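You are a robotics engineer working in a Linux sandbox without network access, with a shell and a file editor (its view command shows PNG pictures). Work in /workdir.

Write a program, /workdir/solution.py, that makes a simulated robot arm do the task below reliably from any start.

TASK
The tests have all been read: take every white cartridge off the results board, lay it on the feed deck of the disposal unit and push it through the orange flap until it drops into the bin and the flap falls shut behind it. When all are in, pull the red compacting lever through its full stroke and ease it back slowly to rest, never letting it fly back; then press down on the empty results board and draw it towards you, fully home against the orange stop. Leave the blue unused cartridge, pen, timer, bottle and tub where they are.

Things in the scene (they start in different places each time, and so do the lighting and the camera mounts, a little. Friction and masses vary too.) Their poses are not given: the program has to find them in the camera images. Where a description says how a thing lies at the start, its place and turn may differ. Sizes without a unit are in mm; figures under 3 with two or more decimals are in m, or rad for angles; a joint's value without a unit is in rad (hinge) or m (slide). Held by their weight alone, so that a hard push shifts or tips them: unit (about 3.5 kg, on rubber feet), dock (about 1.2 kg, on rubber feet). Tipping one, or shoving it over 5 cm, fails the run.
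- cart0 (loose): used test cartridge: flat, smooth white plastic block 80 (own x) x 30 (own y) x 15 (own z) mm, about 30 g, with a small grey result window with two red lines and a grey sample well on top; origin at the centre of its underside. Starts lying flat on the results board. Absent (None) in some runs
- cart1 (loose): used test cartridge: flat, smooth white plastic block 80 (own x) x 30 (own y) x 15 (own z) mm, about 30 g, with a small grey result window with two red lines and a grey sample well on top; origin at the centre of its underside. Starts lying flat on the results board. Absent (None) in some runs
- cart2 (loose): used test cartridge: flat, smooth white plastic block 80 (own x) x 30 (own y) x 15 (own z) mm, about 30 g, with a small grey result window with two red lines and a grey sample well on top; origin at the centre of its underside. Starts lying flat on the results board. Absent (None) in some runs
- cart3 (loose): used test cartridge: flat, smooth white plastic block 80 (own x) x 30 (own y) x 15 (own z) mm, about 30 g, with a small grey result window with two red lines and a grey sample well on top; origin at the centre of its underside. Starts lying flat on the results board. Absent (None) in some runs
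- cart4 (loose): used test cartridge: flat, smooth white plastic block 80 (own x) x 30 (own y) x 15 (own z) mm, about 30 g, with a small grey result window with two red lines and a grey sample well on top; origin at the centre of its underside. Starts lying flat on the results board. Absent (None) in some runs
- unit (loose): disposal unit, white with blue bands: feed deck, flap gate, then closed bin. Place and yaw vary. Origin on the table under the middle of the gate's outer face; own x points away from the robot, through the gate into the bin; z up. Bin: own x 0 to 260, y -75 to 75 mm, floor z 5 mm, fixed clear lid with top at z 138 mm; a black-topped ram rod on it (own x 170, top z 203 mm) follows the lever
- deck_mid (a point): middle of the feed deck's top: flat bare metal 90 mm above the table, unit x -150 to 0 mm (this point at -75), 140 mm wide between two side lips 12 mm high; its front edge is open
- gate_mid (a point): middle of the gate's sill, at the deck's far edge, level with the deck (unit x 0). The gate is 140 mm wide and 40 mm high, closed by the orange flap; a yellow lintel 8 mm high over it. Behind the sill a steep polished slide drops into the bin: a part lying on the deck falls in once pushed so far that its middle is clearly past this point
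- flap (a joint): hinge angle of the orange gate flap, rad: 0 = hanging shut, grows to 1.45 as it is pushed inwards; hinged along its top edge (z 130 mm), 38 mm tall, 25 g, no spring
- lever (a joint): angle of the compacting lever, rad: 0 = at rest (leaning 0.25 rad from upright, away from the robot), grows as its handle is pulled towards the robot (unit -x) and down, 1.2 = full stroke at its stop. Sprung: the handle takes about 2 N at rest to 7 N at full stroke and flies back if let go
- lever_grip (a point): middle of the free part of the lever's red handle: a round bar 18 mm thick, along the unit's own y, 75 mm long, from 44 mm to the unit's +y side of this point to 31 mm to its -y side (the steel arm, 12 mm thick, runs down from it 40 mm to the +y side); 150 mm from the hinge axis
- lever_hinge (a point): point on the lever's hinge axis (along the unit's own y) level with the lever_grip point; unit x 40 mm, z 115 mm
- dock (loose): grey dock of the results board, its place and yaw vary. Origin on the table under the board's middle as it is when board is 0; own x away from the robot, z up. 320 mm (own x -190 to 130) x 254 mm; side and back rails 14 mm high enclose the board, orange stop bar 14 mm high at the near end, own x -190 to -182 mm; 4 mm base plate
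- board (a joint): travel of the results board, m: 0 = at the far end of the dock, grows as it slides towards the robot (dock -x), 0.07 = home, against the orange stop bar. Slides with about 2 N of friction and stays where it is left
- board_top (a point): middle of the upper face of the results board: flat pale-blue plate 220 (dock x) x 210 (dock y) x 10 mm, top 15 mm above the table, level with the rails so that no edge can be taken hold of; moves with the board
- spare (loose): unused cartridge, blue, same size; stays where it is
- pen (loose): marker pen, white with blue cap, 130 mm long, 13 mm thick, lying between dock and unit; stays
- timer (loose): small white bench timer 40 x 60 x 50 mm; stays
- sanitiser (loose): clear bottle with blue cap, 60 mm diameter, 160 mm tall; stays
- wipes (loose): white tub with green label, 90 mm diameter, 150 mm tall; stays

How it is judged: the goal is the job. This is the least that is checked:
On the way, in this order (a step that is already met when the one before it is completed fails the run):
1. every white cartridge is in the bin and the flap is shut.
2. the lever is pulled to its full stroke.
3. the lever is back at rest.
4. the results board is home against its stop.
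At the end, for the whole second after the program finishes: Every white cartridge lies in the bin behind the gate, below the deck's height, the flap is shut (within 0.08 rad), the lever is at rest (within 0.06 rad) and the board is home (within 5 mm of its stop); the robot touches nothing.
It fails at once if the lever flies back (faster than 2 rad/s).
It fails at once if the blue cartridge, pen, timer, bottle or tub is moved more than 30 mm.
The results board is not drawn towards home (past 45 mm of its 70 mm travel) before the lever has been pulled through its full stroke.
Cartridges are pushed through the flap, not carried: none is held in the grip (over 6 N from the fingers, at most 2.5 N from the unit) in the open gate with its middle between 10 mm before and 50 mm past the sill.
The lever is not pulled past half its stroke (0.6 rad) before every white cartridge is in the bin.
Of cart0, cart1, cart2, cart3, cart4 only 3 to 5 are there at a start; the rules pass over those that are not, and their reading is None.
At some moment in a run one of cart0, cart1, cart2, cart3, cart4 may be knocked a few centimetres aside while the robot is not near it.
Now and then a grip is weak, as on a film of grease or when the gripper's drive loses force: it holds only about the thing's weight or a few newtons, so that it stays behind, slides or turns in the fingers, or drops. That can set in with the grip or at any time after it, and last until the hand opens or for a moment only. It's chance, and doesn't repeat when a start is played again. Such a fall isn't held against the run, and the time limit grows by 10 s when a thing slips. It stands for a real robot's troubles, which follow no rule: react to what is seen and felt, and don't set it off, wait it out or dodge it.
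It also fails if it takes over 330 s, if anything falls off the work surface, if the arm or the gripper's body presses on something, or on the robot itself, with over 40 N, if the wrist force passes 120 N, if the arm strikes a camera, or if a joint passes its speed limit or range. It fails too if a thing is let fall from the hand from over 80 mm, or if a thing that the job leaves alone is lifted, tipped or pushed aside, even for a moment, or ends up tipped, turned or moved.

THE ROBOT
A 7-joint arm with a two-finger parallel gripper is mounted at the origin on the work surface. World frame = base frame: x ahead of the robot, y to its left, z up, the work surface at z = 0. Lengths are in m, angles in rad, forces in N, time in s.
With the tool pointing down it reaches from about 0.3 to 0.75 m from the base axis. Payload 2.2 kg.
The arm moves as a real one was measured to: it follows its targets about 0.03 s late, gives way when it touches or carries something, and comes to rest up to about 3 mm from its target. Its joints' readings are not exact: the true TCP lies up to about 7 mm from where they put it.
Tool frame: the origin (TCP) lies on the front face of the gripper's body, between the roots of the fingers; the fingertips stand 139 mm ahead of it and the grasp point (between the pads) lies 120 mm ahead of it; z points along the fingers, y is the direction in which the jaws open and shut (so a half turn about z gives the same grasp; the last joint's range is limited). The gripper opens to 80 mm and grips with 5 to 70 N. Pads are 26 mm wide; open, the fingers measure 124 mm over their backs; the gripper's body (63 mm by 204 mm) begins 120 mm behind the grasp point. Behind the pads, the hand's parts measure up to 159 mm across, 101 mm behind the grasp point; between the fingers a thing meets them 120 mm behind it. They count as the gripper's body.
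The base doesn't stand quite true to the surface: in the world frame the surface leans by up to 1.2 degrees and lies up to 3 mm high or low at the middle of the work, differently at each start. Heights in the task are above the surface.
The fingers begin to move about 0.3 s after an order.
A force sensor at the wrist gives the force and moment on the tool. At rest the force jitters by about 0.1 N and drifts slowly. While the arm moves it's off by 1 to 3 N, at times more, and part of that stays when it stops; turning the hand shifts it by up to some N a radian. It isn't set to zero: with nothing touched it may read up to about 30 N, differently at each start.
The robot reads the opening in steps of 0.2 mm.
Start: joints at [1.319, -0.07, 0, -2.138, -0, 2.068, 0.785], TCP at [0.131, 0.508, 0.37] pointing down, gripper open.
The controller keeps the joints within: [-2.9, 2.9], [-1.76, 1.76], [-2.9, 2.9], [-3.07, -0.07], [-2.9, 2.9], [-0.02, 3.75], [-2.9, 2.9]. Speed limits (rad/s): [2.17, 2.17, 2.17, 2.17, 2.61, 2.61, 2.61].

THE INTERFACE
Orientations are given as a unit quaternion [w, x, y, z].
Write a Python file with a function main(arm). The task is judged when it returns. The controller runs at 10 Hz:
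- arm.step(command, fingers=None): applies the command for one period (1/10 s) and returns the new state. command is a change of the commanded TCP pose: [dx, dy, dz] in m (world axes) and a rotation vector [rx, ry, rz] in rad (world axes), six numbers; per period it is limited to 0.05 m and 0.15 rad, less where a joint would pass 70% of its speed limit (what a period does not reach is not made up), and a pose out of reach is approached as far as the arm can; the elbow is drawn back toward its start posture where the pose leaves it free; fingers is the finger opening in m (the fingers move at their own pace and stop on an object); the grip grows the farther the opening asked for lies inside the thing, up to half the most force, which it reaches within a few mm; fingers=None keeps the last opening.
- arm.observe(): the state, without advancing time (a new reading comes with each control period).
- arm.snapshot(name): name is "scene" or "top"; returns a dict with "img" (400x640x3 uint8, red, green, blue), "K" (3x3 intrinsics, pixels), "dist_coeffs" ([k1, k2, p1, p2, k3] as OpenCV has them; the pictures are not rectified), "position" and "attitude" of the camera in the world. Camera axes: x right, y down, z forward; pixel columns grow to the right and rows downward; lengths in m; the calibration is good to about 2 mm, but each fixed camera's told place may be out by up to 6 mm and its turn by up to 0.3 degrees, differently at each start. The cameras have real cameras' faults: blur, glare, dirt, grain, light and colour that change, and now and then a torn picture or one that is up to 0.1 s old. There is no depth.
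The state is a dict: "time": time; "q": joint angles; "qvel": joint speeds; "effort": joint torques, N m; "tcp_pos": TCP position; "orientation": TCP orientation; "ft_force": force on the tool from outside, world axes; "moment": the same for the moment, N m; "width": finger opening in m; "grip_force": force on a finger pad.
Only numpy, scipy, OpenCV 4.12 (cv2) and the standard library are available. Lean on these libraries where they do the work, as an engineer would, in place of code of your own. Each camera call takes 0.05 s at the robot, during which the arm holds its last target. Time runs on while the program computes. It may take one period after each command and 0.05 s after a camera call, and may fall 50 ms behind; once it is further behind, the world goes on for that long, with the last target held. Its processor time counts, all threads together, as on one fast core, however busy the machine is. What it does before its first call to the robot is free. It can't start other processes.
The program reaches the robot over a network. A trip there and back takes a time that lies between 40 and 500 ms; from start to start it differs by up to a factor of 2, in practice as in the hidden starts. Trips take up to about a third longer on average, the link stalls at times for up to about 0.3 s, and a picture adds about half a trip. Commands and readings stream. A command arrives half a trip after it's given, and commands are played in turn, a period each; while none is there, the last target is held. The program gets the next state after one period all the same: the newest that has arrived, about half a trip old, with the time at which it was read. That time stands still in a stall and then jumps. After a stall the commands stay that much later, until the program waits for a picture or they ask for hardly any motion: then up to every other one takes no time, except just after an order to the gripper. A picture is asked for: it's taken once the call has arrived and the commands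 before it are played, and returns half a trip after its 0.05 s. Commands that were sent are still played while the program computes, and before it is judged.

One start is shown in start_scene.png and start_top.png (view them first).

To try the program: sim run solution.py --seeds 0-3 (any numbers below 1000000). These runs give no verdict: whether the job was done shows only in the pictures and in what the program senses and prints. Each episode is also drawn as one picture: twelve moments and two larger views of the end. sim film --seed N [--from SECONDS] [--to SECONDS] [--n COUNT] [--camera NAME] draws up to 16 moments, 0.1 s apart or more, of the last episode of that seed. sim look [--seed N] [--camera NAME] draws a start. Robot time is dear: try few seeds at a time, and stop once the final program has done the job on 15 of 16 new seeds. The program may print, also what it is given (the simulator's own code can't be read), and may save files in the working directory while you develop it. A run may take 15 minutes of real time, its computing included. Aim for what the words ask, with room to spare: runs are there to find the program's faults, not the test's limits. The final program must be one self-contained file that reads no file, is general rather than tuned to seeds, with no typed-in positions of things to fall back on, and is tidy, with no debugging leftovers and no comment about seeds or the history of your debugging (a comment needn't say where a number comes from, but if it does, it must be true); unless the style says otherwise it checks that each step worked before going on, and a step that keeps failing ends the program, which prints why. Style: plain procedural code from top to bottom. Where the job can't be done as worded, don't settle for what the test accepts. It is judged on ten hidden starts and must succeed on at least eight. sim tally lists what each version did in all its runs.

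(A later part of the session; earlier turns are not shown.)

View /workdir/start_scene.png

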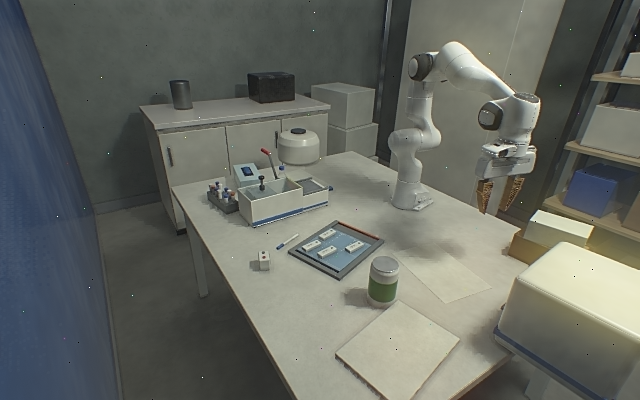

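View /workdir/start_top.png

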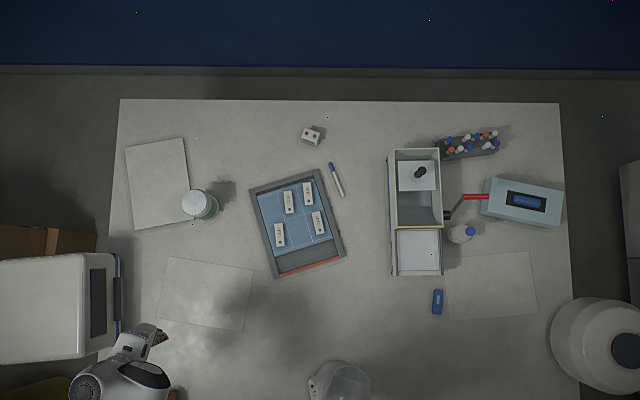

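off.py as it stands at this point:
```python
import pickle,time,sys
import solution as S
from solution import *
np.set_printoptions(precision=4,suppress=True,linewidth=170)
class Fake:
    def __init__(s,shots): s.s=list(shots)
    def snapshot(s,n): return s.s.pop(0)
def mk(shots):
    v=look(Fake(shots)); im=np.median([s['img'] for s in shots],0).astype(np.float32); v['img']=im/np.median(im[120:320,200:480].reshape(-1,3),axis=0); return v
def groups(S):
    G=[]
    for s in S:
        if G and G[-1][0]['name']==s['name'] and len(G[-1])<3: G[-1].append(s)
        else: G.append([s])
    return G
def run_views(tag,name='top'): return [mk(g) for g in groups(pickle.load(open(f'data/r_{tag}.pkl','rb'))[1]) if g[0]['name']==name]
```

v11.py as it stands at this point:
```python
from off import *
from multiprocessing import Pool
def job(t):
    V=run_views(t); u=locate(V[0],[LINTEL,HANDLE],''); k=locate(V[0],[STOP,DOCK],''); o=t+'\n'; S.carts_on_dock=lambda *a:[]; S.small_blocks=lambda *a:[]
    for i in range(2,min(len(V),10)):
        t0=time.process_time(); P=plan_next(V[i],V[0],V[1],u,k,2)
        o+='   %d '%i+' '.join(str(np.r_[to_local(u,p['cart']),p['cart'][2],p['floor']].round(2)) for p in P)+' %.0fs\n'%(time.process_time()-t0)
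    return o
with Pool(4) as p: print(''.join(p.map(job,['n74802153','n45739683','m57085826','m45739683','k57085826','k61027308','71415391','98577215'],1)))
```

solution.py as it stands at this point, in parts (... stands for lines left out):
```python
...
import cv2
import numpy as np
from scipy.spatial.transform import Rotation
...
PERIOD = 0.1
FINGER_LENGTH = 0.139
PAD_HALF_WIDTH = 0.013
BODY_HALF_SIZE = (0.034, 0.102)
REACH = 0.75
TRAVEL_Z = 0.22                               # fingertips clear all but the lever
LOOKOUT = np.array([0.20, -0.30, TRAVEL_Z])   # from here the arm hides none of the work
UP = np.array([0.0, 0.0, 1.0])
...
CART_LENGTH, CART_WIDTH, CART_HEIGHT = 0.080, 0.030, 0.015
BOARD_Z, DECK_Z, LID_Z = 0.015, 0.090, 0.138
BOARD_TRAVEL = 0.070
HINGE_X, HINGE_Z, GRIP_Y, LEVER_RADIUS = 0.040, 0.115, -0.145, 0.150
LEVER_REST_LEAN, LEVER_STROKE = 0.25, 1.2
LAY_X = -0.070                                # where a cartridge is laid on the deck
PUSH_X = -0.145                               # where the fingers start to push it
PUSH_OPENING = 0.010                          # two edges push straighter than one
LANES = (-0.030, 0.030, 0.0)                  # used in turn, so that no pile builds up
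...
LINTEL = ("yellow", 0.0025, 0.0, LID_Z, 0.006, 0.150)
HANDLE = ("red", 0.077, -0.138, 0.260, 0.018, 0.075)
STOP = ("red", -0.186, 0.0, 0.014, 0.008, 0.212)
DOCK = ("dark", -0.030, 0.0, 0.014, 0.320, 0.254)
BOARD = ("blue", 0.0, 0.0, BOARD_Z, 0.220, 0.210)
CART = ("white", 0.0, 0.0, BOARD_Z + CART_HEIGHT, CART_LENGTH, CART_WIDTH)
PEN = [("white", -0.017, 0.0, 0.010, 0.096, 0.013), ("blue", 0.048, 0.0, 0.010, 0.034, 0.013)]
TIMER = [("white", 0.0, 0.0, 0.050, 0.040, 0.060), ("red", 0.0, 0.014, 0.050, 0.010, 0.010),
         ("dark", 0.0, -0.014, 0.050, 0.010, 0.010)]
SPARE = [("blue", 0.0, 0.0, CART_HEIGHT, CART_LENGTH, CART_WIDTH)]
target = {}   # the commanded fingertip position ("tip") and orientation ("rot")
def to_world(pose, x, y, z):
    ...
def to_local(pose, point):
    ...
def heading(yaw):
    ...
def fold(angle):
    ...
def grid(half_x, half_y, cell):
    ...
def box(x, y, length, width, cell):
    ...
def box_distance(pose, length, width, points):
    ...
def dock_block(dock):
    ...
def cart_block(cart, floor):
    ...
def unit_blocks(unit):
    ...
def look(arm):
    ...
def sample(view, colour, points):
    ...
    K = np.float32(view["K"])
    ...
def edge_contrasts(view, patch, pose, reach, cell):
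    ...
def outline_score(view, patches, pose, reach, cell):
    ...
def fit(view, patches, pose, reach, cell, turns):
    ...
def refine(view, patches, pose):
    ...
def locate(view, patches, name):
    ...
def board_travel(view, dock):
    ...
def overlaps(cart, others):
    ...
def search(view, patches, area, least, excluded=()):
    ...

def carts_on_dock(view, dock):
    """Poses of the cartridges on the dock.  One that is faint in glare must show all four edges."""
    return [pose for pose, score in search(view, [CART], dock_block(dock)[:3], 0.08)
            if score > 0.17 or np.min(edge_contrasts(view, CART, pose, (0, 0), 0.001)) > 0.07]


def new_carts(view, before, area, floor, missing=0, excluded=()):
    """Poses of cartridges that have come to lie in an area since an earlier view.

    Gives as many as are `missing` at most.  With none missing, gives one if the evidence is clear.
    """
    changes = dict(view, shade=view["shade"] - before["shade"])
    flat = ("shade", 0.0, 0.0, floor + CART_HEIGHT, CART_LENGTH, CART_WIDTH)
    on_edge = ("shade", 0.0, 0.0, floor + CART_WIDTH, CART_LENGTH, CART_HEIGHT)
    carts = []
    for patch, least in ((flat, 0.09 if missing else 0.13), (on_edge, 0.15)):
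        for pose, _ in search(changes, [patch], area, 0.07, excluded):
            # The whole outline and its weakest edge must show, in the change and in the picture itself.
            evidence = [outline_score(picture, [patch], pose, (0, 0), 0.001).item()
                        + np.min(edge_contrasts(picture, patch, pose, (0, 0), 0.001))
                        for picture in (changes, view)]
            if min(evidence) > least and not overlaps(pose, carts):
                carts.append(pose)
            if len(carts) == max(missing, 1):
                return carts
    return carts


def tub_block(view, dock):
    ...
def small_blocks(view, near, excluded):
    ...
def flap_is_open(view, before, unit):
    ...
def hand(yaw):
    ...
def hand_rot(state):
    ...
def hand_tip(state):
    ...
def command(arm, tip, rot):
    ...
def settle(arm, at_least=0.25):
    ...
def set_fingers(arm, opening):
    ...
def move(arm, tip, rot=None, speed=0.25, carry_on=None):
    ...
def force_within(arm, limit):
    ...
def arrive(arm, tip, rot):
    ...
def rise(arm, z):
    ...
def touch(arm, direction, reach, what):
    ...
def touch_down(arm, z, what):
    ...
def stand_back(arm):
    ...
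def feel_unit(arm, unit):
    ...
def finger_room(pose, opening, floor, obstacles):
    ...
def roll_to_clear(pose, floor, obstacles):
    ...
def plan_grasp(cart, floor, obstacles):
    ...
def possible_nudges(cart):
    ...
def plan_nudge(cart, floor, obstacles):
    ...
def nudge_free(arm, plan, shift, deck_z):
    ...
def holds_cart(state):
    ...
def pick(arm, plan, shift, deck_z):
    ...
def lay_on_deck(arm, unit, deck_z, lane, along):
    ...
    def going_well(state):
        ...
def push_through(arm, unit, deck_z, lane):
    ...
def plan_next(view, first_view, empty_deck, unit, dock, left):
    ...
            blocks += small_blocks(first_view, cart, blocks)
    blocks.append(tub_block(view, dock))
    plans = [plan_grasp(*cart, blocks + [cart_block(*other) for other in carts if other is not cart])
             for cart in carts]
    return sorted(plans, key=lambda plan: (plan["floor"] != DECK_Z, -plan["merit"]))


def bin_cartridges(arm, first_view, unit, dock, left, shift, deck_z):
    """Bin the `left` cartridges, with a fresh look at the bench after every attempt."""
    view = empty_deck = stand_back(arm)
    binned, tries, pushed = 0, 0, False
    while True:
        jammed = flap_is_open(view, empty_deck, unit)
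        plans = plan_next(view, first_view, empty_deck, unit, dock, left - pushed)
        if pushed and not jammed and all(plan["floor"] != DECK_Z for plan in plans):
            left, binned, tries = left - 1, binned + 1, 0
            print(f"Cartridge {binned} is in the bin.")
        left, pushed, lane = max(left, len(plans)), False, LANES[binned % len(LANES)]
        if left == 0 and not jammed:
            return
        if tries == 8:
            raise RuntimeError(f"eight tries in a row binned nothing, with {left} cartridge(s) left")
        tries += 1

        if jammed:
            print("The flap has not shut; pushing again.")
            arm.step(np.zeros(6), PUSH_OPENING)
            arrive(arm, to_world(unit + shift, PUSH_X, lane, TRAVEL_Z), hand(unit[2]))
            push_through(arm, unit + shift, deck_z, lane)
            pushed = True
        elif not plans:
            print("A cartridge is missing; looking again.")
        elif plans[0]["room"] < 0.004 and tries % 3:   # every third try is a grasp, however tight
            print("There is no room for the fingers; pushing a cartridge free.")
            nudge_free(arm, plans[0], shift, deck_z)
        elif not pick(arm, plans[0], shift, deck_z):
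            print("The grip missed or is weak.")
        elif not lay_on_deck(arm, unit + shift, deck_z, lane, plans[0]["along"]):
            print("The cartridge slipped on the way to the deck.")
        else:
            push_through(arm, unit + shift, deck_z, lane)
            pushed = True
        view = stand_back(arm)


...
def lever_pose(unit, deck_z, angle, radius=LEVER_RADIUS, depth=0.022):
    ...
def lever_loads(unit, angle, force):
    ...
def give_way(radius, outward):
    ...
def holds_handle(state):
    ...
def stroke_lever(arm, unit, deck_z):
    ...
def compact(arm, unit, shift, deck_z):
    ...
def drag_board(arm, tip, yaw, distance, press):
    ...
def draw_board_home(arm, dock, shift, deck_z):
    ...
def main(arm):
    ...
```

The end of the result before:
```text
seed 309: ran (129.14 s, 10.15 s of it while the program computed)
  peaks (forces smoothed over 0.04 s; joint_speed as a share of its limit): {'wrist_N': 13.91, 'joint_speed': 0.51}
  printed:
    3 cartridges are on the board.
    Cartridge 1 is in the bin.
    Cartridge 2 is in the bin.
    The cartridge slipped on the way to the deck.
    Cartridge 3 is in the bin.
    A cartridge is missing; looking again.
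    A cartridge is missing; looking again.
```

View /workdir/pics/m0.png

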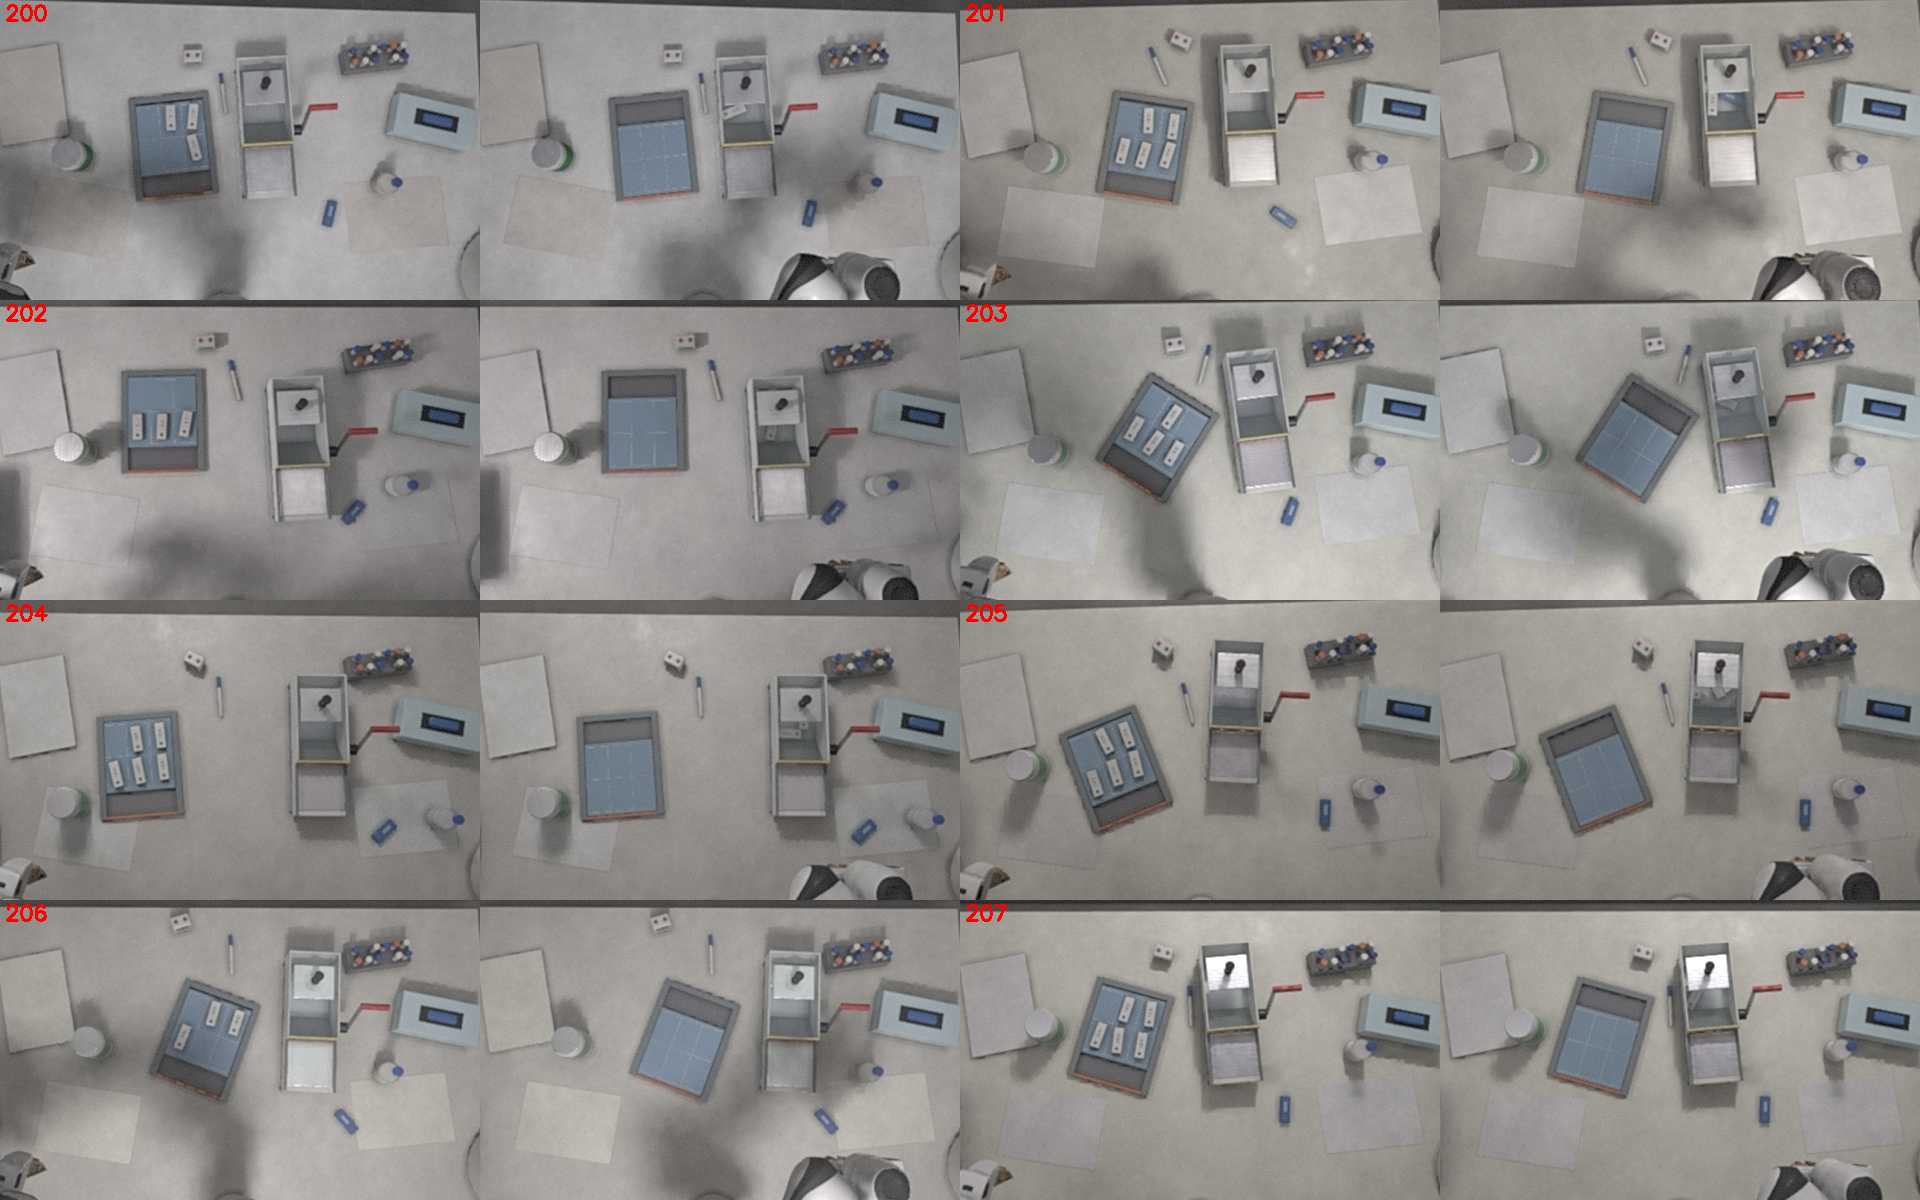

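```bash
cd /workdir; python3 - <<'E'
s=open('solution.py').read()
def rep(a,b):
    global s
    assert s.count(a)==1,a
    s=s.replace(a,b)
def between(a,b,new):
    global s
    i=s.index(a); j=s.index(b,i) if b else len(s)
    s=s[:i]+new+s[j:]
between("            # The whole outline","            if len(carts) == max","""            changed, now, earlier = (evidence(picture, patch, pose) for picture in (changes, view, before))
            body = to_world(pose, *grid(0.035, patch[5] / 2 - 0.003, 0.002), patch[3])
            is_blue = sample(view, "blue", body).mean() > 0.2 * sample(view, "shade", body).mean()
            if min(changed, now) > least and earlier < now / 2 and not is_blue and not overlaps(pose, carts):
                carts.append(pose)
""")
rep('def new_carts','''def evidence(view, patch, pose):
    """How well a patch's whole outline and its weakest edge show at a pose."""
    return (outline_score(view, [patch], pose, (0, 0), 0.001).item()
            + np.min(edge_contrasts(view, patch, pose, (0, 0), 0.001)))


def new_carts''')
rep('def bin_cartridges(arm, first_view, unit, dock, left,','def bin_cartridges(arm, first_view, unit, dock, count,')
rep('Bin the `left` cartridges, with','Bin the `count` cartridges and any more that show up, with')
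rep('dock, left - pushed)','dock, max(count - binned - pushed, 0))')
rep('left, binned, tries = left - 1, binned + 1, 0','binned, tries = binned + 1, 0')
rep('left, pushed, lane = max(left, len(plans)), False,','left, pushed, lane = max(count - binned, len(plans)), False,')
open('solution.py','w').write(s)
E
cat solution.py > dev.py; sed -n '/^_pn=/,$p' inj.py >> dev.py; printf '\ndef compact(*a): pass\ndef draw_board_home(*a): pass\n' >> dev.py; cat log.py >> dev.py; sim run dev.py --seeds 201,309 | tee a4.txt
cat > v16.py <<'E'
from off import *
import glob
from multiprocessing import Pool
def job(t):
    V=run_views(t); u=locate(V[0],[LINTEL,HANDLE],''); k=locate(V[0],[STOP,DOCK],''); o=''; T=[]
    def feat(v,p):
        b=to_world(p,*grid(.035,.012,.002),.03); return sample(v,'blue',b).mean()/sample(v,'shade',b).mean(),np.median(sample(v,'white',b))
    sp=search(V[0],SPARE,(to_world(u,-.22,-.18,0),.3,.45),.1)[0][0]; B=[]
    for i,v in enumerate(V):
        for p,s in search(v,[CART],dock_block(k)[:3],.08):
            m=np.min(edge_contrasts(v,CART,p,(0,0),.001))
            if s<.25 and (s>.12 or m>.045): o+='   %d %s s %.2f min %.2f blue %.2f white %.2f\n'%(i,np.round(np.r_[to_local(k,p),fold(p[2]-k[2])],2),s,m,*feat(v,p))
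            elif s>=.25: T.append([s,m,feat(v,p)[0]])
        pa=('shade',0,0,.015,.08,.03); B.append([feat(v,sp)[0],evidence(V[0],pa,sp)/evidence(v,pa,sp)])
    return '%s true min %s maxblue %.2f spare blue/ratio %s\n'%(t,np.min(T,0)[:2].round(2),np.max(T,0)[2],np.min(B,0).round(2))+o
with Pool(4) as p: print(''.join(p.map(job,[f[7:-4] for f in sorted(glob.glob('data/r_*.pkl'))],1)))
E
python3 v16.py
```

```text
seed 201: ran (173.23 s, 4.8 s of it while the program computed)
  peaks (forces smoothed over 0.04 s; joint_speed as a share of its limit): {'wrist_N': 10.95, 'joint_speed': 0.4}
  printed:
    5 cartridges are on the board.
       plans [(array([-0.044,  0.244, -0.333]), 0.015, 0.011)] 5
       plans [(array([-0.041,  0.318, -0.315]), 0.015, 0.011)] 4
    Cartridge 1 is in the bin.
       plans [(array([-0.026,  0.379, -0.255]), 0.015, 0.011)] 3
    Cartridge 2 is in the bin.
       plans [(array([ 0.08 ,  0.261, -0.098]), 0.015, 0.001)] 2
    Cartridge 3 is in the bin.
    There is no room for the fingers; pushing a cartridge free.
       plans [(array([-0.037,  0.276, -0.098]), 0.015, 0.011)] 2
       plans [(array([ 0.043,  0.223, -0.176]), 0.015, 0.011)] 1
    Cartridge 4 is in the bin.
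       plans [] 0
    Cartridge 5 is in the bin.
    Done: cartridges binned, lever pulled and eased back, board home.
    log 72137895
seed 309: ran (130.36 s, 3.62 s of it while the program computed)
  peaks (forces smoothed over 0.04 s; joint_speed as a share of its limit): {'wrist_N': 13.91, 'joint_speed': 0.49}
  printed:
    3 cartridges are on the board.
       plans [(array([ 0.043,  0.236, -0.236]), 0.015, 0.011)] 3
       plans [(array([ 0.015,  0.34 , -0.078]), 0.015, 0.011)] 2
    Cartridge 1 is in the bin.
    The grip missed or is weak.
       plans [(array([ 0.016,  0.338, -0.098]), 0.015, 0.011)] 2
       plans [(array([ 0.142,  0.314, -0.136]), 0.015, 0.011)] 1
    Cartridge 2 is in the bin.
    The cartridge slipped on the way to the deck.
       plans [(array([ 0.142,  0.307, -0.156]), 0.015, 0.011)] 2
       plans [] 0
    Cartridge 3 is in the bin.
    Done: cartridges binned, lever pulled and eased back, board home.
    log 71600007
seed 201 drawn, picture: /workdir/pics/film_81_201.png
seed 309 drawn, picture: /workdir/pics/film_81_309.png
2 run
45739683 true min [0.31 0.26] maxblue 0.04 spare blue/ratio [0.49 0.81]
53472673 true min [0.41 0.21] maxblue 0.01 spare blue/ratio [0.52 1.  ]
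56039330 true min [0.43 0.29] maxblue 0.03 spare blue/ratio [0.33 0.9 ]
57085826 true min [0.54 0.42] maxblue 0.01 spare blue/ratio [0.65 0.87]
58953301 true min [0.47 0.43] maxblue 0.01 spare blue/ratio [0.54 1.  ]
61027308 true min [0.53 0.44] maxblue 0.00 spare blue/ratio [0.55 1.  ]
62800146 true min [0.54 0.39] maxblue 0.00 spare blue/ratio [0.66 1.  ]
64172872 true min [0.28 0.24] maxblue 0.01 spare blue/ratio [0.2 0.8]
71415391 true min [0.44 0.4 ] maxblue 0.02 spare blue/ratio [0.4 1. ]
71600007 true min [0.43 0.39] maxblue 0.00 spare blue/ratio [0.54 1.  ]
   5 [ 0.11 -0.06  1.54] s 0.10 min 0.08 blue 0.11 white 0.78
72137895 true min [0.5  0.39] maxblue 0.01 spare blue/ratio [0.45 1.  ]
74802153 true min [0.27 0.22] maxblue 0.01 spare blue/ratio [0.51 0.91]
77951802 true min [0.43 0.31] maxblue 0.01 spare blue/ratio [0.39 0.93]
78906144 true min [0.47 0.39] maxblue 0.01 spare blue/ratio [0.62 1.  ]
84166715 true min [0.37 0.27] maxblue 0.00 spare blue/ratio [0.61 1.  ]
84742225 true min [0.35 0.22] maxblue 0.01 spare blue/ratio [0.56 0.47]
88623762 true min [0.43 0.35] maxblue 0.00 spare blue/ratio [0.54 0.95]
88787438 true min [0.36 0.1 ] maxblue 0.00 spare blue/ratio [0.49 1.  ]
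93770003 true min [0.44 0.31] maxblue 0.01 spare blue/ratio [0.45 0.96]
96263983 true min [0.41 0.33] maxblue 0.02 spare blue/ratio [0.67 0.56]
98577215 true min [0.36 0.34] maxblue 0.02 spare blue/ratio [0.41 0.83]
99026303 true min [0.32 0.21] maxblue 0.01 spare blue/ratio [0.58 0.96]
k57085826 true min [0.54 0.4 ] maxblue 0.01 spare blue/ratio [0.65 0.84]
k61027308 true min [0.53 0.44] maxblue 0.01 spare blue/ratio [0.55 1.  ]
k64172872 true min [0.28 0.24] maxblue 0.01 spare blue/ratio [0.2 0.8]
k78906144 true min [0.47 0.35] maxblue 0.01 spare blue/ratio [0.61 1.  ]
k88787438 true min [0.35 0.11] maxblue 0.00 spare blue/ratio [0.49 1.  ]
k99026303 true min [0.32 0.21] maxblue 0.01 spare blue/ratio [0.58 0.96]
m45739683 true min [0.31 0.25] maxblue 0.03 spare blue/ratio [0.5  0.81]
m57085826 true min [0.54 0.42] maxblue 0.01 spare blue/ratio [0.65 0.87]
m88787438 true min [0.35 0.1 ] maxblue 0.00 spare blue/ratio [0.49 1.  ]
n45739683 true min [0.31 0.26] maxblue 0.04 spare blue/ratio [0.49 0.81]
n74802153 true min [0.27 0.22] maxblue 0.01 spare blue/ratio [0.51 0.91]
```

```bash
cd /workdir; sed -i 's/(0, 0), 0.001)) > 0.07\]/(0, 0), 0.001)) > 0.11]/; s/\.mean() > 0.2 \* sample/.mean() > 0.13 * sample/; s/earlier < now \/ 2/earlier < 0.4 * now/' solution.py; grep -n "0.11\]\|0.13 \*\|0.4 \* now" solution.py
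sed -i "s/p.map(job,\[.*\],1)/p.map(job,['n74802153','n45739683','m57085826','k78906144','m88787438','k61027308','72137895','71600007','k64172872','84742225','96263983','62800146'],1)/" v11.py; python3 v11.py | sed 's/ [0-9]s$//' | tr -s ' \n' ' ' | sed -E 's/ ([knm]?[0-9]{8})/\n\1/g'
```

```text
224:            if score > 0.17 or np.min(edge_contrasts(view, CART, pose, (0, 0), 0.001)) > 0.11]
246:            is_blue = sample(view, "blue", body).mean() > 0.13 * sample(view, "shade", body).mean()
247:            if min(changed, now) > least and earlier < 0.4 * now and not is_blue and not overlaps(pose, carts):
n74802153 2 [-0.08 0.1 -0.16 0. ] 3 [-0.04 -0.03 0.02 0.09] 4 [-0.08 0.1 -0.16 0. ] 5 [-0.08 0.1 -0.16 0. ] 6 [-0.08 0.1 -0.16 0. ] 7 [-0.08 0.1 -0.14 0. ] 8 [-0.15 0.11 -0.1 0. ] 9 [-0.15 0.11 -0.1 0. ]
n45739683 2 [-0.08 0.1 -0.06 0. ] 3 [-0.03 -0.03 0. 0.09] 4 [-0.08 0.1 -0.06 0. ] 5 [-0.08 0.1 -0.06 0. ] 6 [-0.15 0.11 -0.04 0. ] 7 [-0.15 0.11 -0.06 0. ] 8 [-0.15 0.11 -0.04 0. ] 9 [-0.15 0.11 -0.06 0. ]
m57085826 2 [-0.09 0.14 -1.57 0. ] 3 [-0.07 0.03 0.33 0.09] 4 [-0.09 0.14 -1.57 0. ] 5 [-0.08 0.14 -1.37 0. ] [-0.15 0.1 0.35 0. ] 6 [-0.08 0.14 -1.39 0. ] [-0.15 0.1 0.35 0. ] 7 [-0.15 0.1 0.35 0. ] 8 [-0.15 0.1 0.35 0. ] 9 [-0.15 0.1 0.35 0. ]
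k78906144 2 [0.14 0.55 0.02 0. ] 3 [0.14 0.55 0.04 0. ] 4 [0.17 0.55 0.02 0. ] 5 [0.15 0.55 0.04 0. ] 6 [0.15 0.55 0.04 0. ] 7 [0.18 0.55 0.08 0. ] 8 [0.3 0.56 0.02 0. ]
m88787438 2 [-0.1 0.1 0.14 0. ] 3 [-0.03 -0.03 -0.08 0.09] 4 [ 0.1 0.16 -0.14 0.02] [-0.1 0.1 0.12 0. ] 5 [-0.14 0.18 1.43 0.02] [-0.1 0.1 -0.02 0. ] 6 [-0.1 0.1 -0.02 0. ] 7 [-0.1 0.11 0.35 0. ] 8 [-0.13 0.11 0.18 0. ] 9 [-0.13 0.11 0.18 0. ]
k61027308 2 [-0.07 0.19 -0.24 0. ] [-0. 0.23 -0.53 0. ] 3 [-0.03 -0.03 -0.06 0.09] 4 [-0.03 -0.03 0.04 0.09] 5 [-0.07 0.19 -0.24 0. ] [-0. 0.23 -0.53 0. ] 6 [-0.01 0.21 -0.53 0. ] [-0.07 0.19 -0.22 0. ] 7 [-0.07 0.01 -0.49 0.09] 8 [-0.01 0.21 -0.65 0. ] 9 [-0.01 0.21 -0.67 0. ]
72137895 2 3 4 5 6 7
71600007 2 3 4 5 6
k64172872 2 [-0.18 0.13 0.57 0. ] 3 4 [-0.09 0.02 0.77 0.09] 5 6 7 [-0.09 0.02 0.77 0.09]
84742225 2 3 [ 0.25 0.26 -1.3 0.02] 4 5 6 7
96263983 2 3 4 5 6 7 8 9
62800146 2 3 4 5 6 7 8
```

```bash
cd /workdir; md5sum solution.py; sim run solution.py --seeds 400-407 > f1.txt; grep -v "printed\|drawn\|is in the bin" f1.txt; sim tally | tail -1
```

```text
b723d59ce831420b96a2e348339d37aa  solution.py
seed 400: ran (197.8 s, 3.88 s of it while the program computed)
  peaks (forces smoothed over 0.04 s; joint_speed as a share of its limit): {'wrist_N': 16.02, 'joint_speed': 0.51}
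    5 cartridges are on the board.
    Done: cartridges binned, lever pulled and eased back, board home.
seed 401: ran (199.16 s, 3.53 s of it while the program computed)
  peaks (forces smoothed over 0.04 s; joint_speed as a share of its limit): {'wrist_N': 15.17, 'joint_speed': 0.45}
    5 cartridges are on the board.
    Done: cartridges binned, lever pulled and eased back, board home.
seed 402: ran (193.95 s, 3.34 s of it while the program computed)
  peaks (forces smoothed over 0.04 s; joint_speed as a share of its limit): {'wrist_N': 13.96, 'joint_speed': 0.5}
    5 cartridges are on the board.
    Done: cartridges binned, lever pulled and eased back, board home.
seed 403: ran (176.03 s, 3.12 s of it while the program computed)
  peaks (forces smoothed over 0.04 s; joint_speed as a share of its limit): {'wrist_N': 15.87, 'joint_speed': 0.48}
    3 cartridges are on the board.
    The cartridge slipped on the way to the deck.
    The cartridge slipped on the way to the deck.
    Done: cartridges binned, lever pulled and eased back, board home.
seed 404: ran (174.67 s, 3.14 s of it while the program computed)
  peaks (forces smoothed over 0.04 s; joint_speed as a share of its limit): {'wrist_N': 13.19, 'joint_speed': 0.49}
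    4 cartridges are on the board.
    Done: cartridges binned, lever pulled and eased back, board home.
seed 405: ran (227.38 s, 5.95 s of it while the program computed)
  peaks (forces smoothed over 0.04 s; joint_speed as a share of its limit): {'wrist_N': 17.77, 'joint_speed': 0.44}
    5 cartridges are on the board.
    There is no room for the fingers; pushing a cartridge free.
    Done: cartridges binned, lever pulled and eased back, board home.
seed 406: ran (161.37 s, 3.61 s of it while the program computed)
  peaks (forces smoothed over 0.04 s; joint_speed as a share of its limit): {'wrist_N': 15.37, 'joint_speed': 0.4}
    3 cartridges are on the board.
    The cartridge slipped on the way to the deck.
    Done: cartridges binned, lever pulled and eased back, board home.
seed 407: ran (214.73 s, 5.27 s of it while the program computed)
  peaks (forces smoothed over 0.04 s; joint_speed as a share of its limit): {'wrist_N': 14.27, 'joint_speed': 0.6}
    4 cartridges are on the board.
    There is no room for the fingers; pushing a cartridge free.
    The grip missed or is weak.
    Done: cartridges binned, lever pulled and eased back, board home.
8 run
version 15, solution.py as it stands: 8 runs, on seeds 400-407; peak wrist force 18 N, highest fall 20 mm, largest shift of a thing to be left alone 0 mm
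```

```bash
cd /workdir; sim run solution.py --seeds 408-415 > f2.txt; grep -v "printed\|drawn\|is in the bin" f2.txt; sim tally | tail -1; cat f1.txt f2.txt | awk '/are on the board/{n+=$1} /is in the bin/{b++} END{print n,b}'; for s in $(seq 400 415); do sim film --seed $s --n 2 --camera top; done > films.txt; python3 - <<'E'
import cv2,numpy as np
I=[cv2.imread(l.split()[-1]) for l in open('films.txt')]
T=[]
for n,i in enumerate(I):
    t=cv2.resize(np.hstack([i[110:360,110:520],i[110:360,710:1120]]),None,fx=1.15,fy=1.15); t=cv2.convertScaleAbs(t,alpha=1.2); cv2.putText(t,str(400+n),(5,20),0,.7,(0,0,255),2); T.append(t)
for k in (0,1): cv2.imwrite(f'pics/m{k}.png',np.vstack([np.hstack(T[8*k+j:8*k+j+2]) for j in range(0,8,2)]))
E
md5sum solution.py; grep -n -i "seed\|debug\|open(\|pickle" solution.py; python3 - <<'E'
import ast,re
s=open('/workdir/solution.py').read()
print([n for n in set(re.findall(r'^def (\w+)',s,re.M)+re.findall(r'\b[A-Z_]{3,}\b',s)) if len(re.findall(r'\b'+n+r'\b',s))<2])
E
```

View /workdir/pics/m0.png

View /workdir/pics/m1.png

```text
seed 408: ran (205.49 s, 3.99 s of it while the program computed)
  peaks (forces smoothed over 0.04 s; joint_speed as a share of its limit): {'wrist_N': 14.88, 'joint_speed': 0.52}
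    5 cartridges are on the board.
    Done: cartridges binned, lever pulled and eased back, board home.
seed 409: ran (150.62 s, 3.52 s of it while the program computed)
  peaks (forces smoothed over 0.04 s; joint_speed as a share of its limit): {'wrist_N': 19.91, 'joint_speed': 0.39}
    3 cartridges are on the board.
    Done: cartridges binned, lever pulled and eased back, board home.
seed 410: ran (196.38 s, 3.55 s of it while the program computed)
  peaks (forces smoothed over 0.04 s; joint_speed as a share of its limit): {'wrist_N': 14.13, 'joint_speed': 0.42}
    5 cartridges are on the board.
    Done: cartridges binned, lever pulled and eased back, board home.
seed 411: ran (222.17 s, 4.17 s of it while the program computed)
  peaks (forces smoothed over 0.04 s; joint_speed as a share of its limit): {'wrist_N': 14.05, 'joint_speed': 0.51}
    4 cartridges are on the board.
    The cartridge slipped on the way to the deck.
    The grip missed or is weak.
    The cartridge slipped on the way to the deck.
    Done: cartridges binned, lever pulled and eased back, board home.
seed 412: ran (190.17 s, 3.91 s of it while the program computed)
  peaks (forces smoothed over 0.04 s; joint_speed as a share of its limit): {'wrist_N': 15.17, 'joint_speed': 0.43}
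    4 cartridges are on the board.
    The cartridge slipped on the way to the deck.
    Done: cartridges binned, lever pulled and eased back, board home.
seed 413: ran (185.5 s, 3.36 s of it while the program computed)
  peaks (forces smoothed over 0.04 s; joint_speed as a share of its limit): {'wrist_N': 14.07, 'joint_speed': 0.38}
    4 cartridges are on the board.
    The cartridge slipped on the way to the deck.
    Done: cartridges binned, lever pulled and eased back, board home.
seed 414: ran (199.87 s, 4.11 s of it while the program computed)
  peaks (forces smoothed over 0.04 s; joint_speed as a share of its limit): {'wrist_N': 14.49, 'joint_speed': 0.56}
    5 cartridges are on the board.
    Done: cartridges binned, lever pulled and eased back, board home.
seed 415: ran (202.23 s, 3.98 s of it while the program computed)
  peaks (forces smoothed over 0.04 s; joint_speed as a share of its limit): {'wrist_N': 14.16, 'joint_speed': 0.46}
    5 cartridges are on the board.
    Done: cartridges binned, lever pulled and eased back, board home.
8 run
version 15, solution.py as it stands: 16 runs, on seeds 400-415; peak wrist force 20 N, highest fall 21 mm, largest shift of a thing to be left alone 0 mm
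69 69
b723d59ce831420b96a2e348339d37aa  solution.py
271:def flap_is_open(view, before, unit):
579:        jammed = flap_is_open(view, empty_deck, unit)
['BORDER_REPLICATE', 'main', 'TM_CCORR', 'INTER_LINEAR']
```

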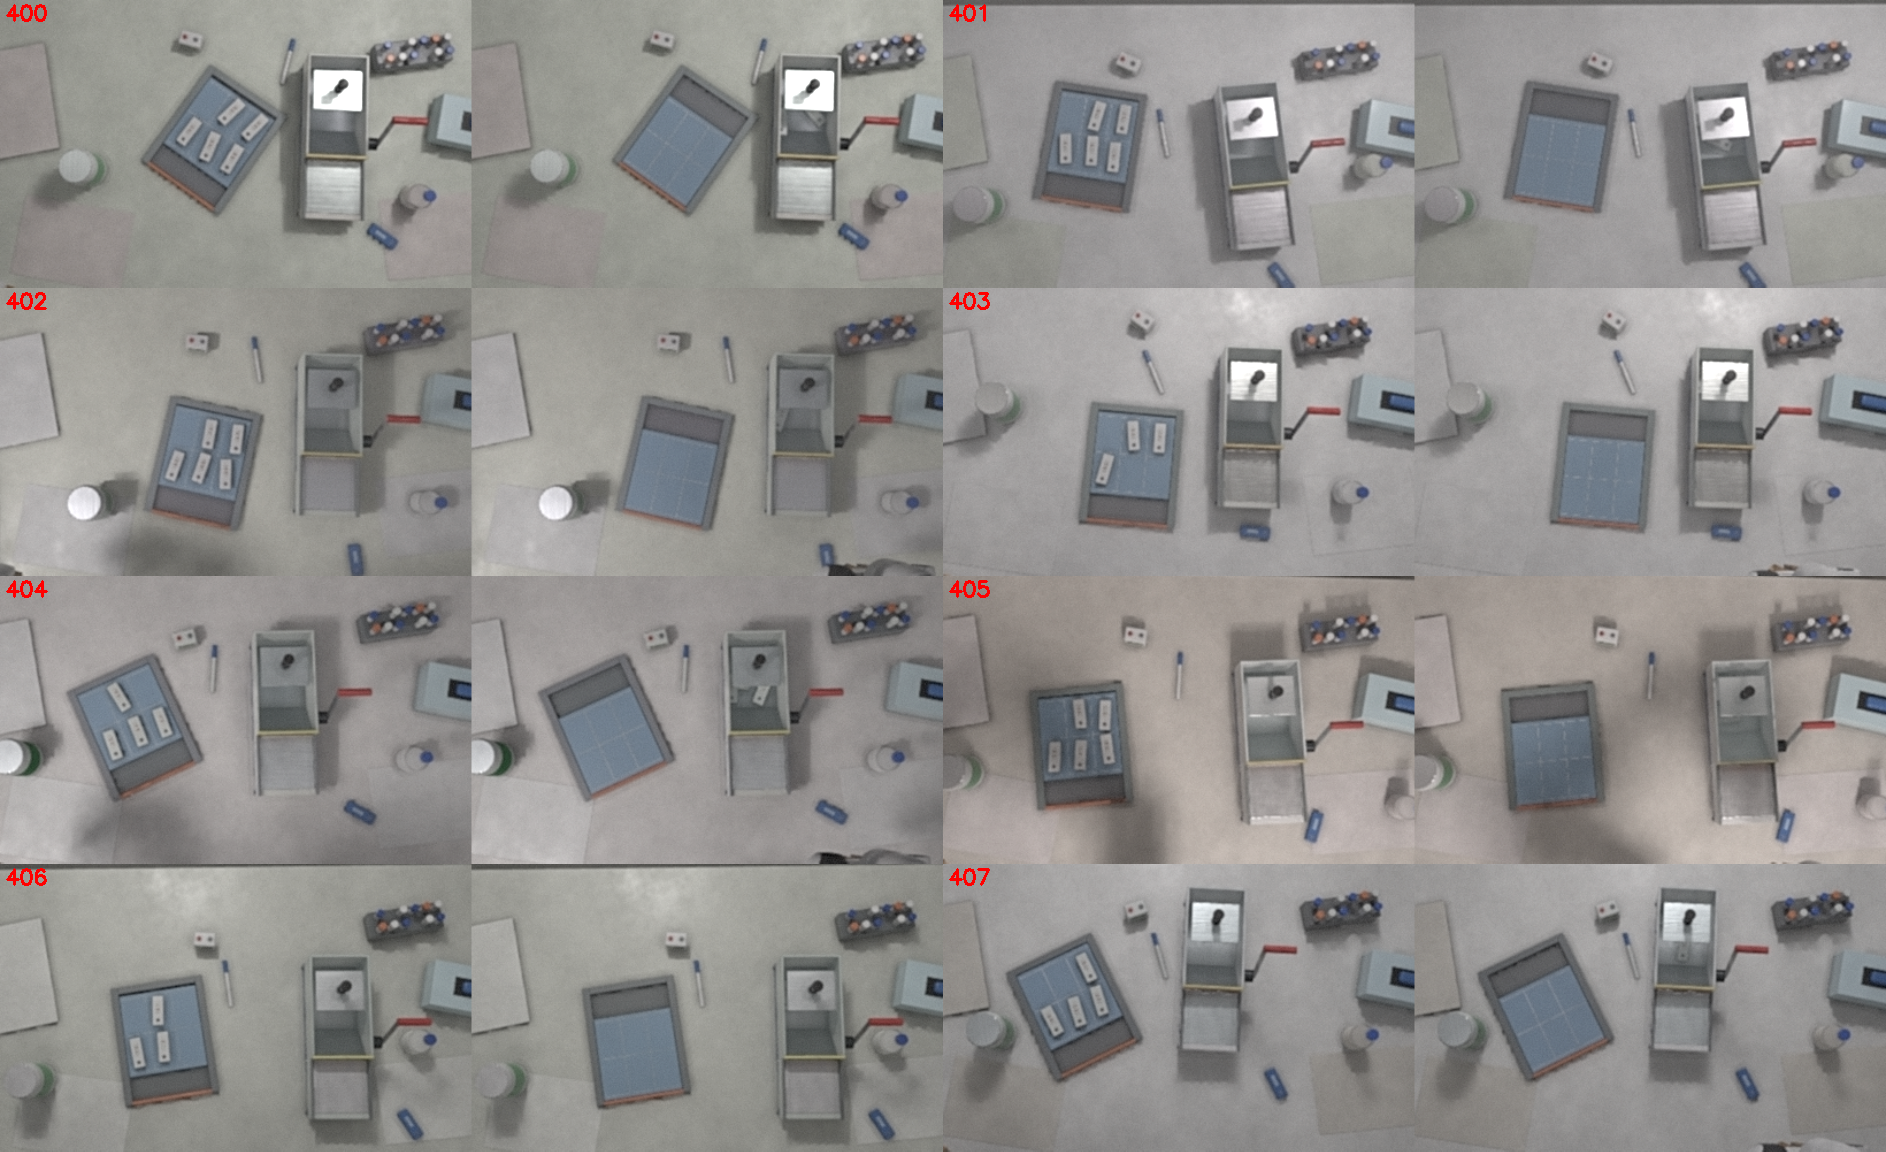

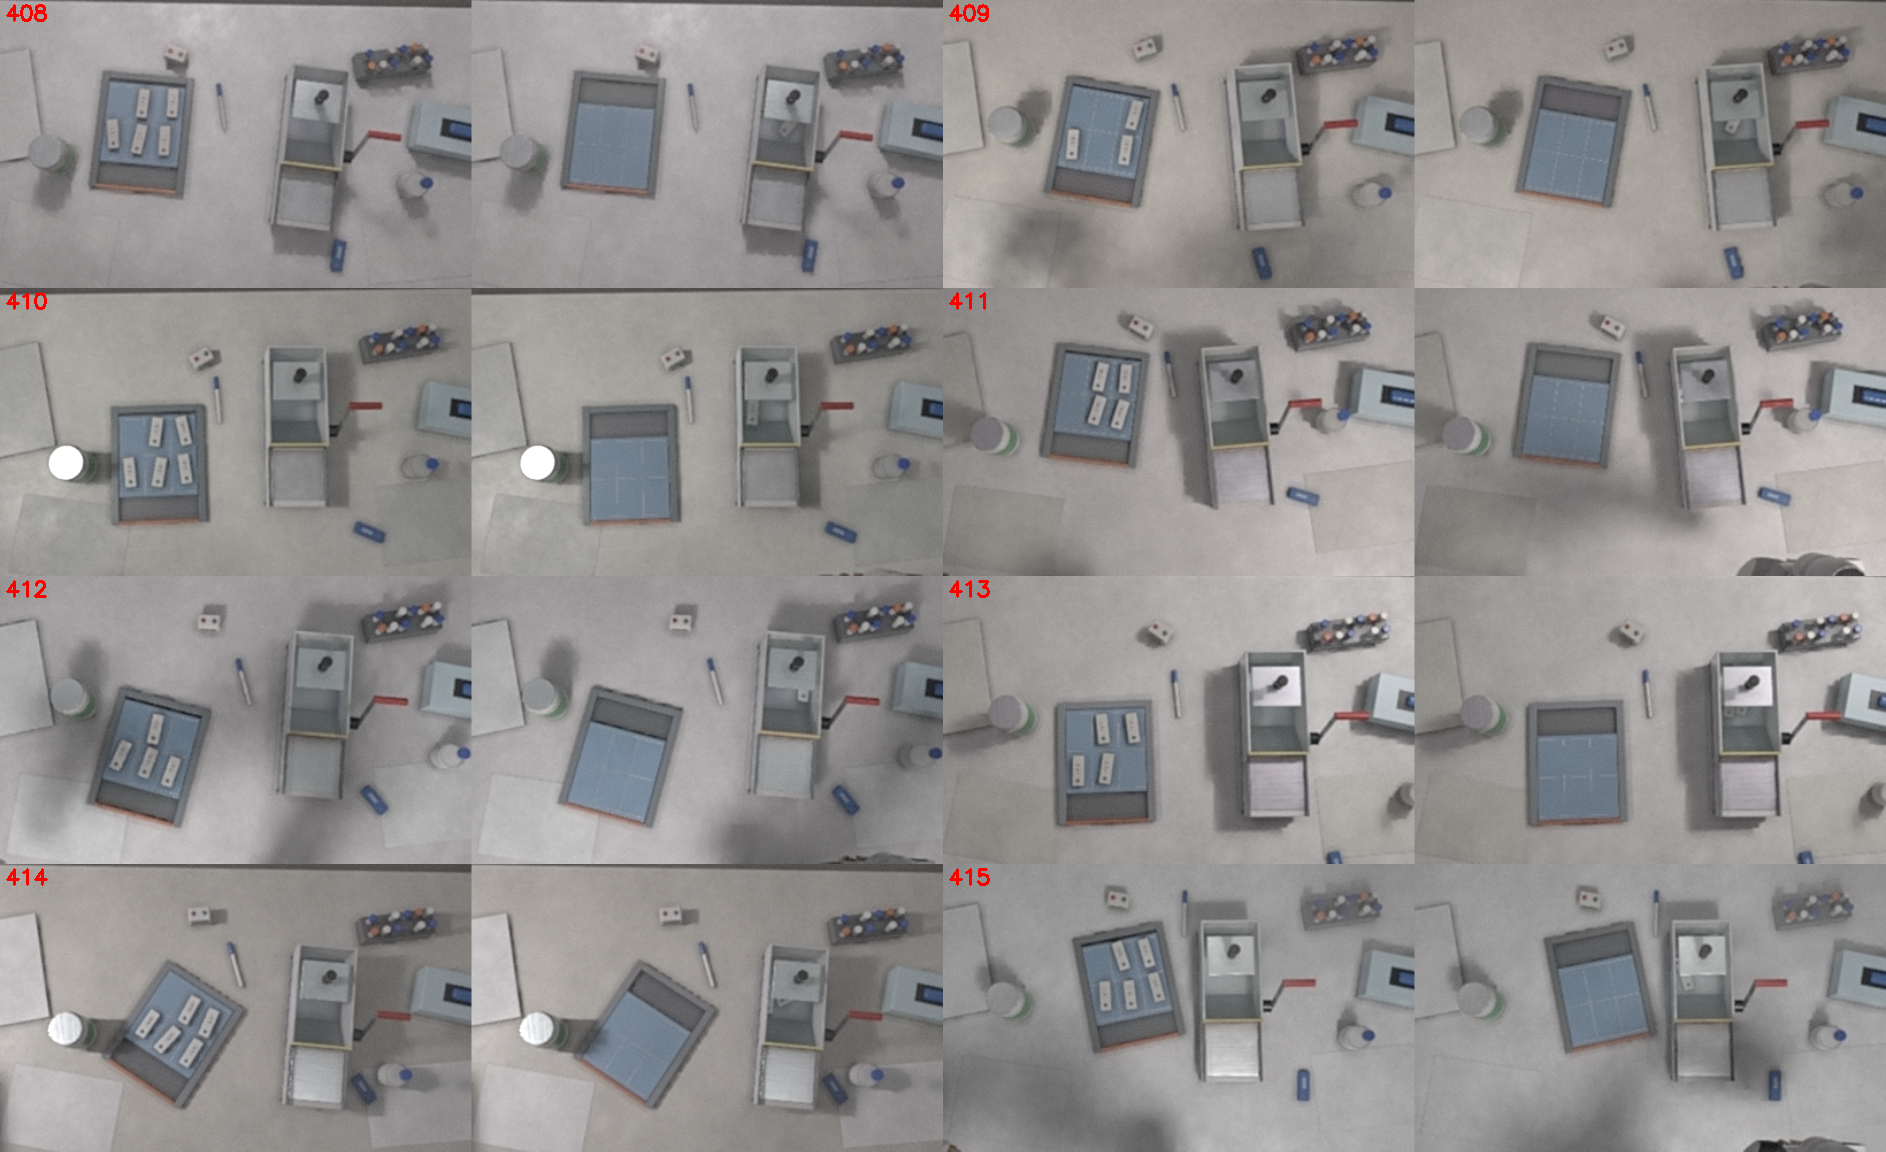

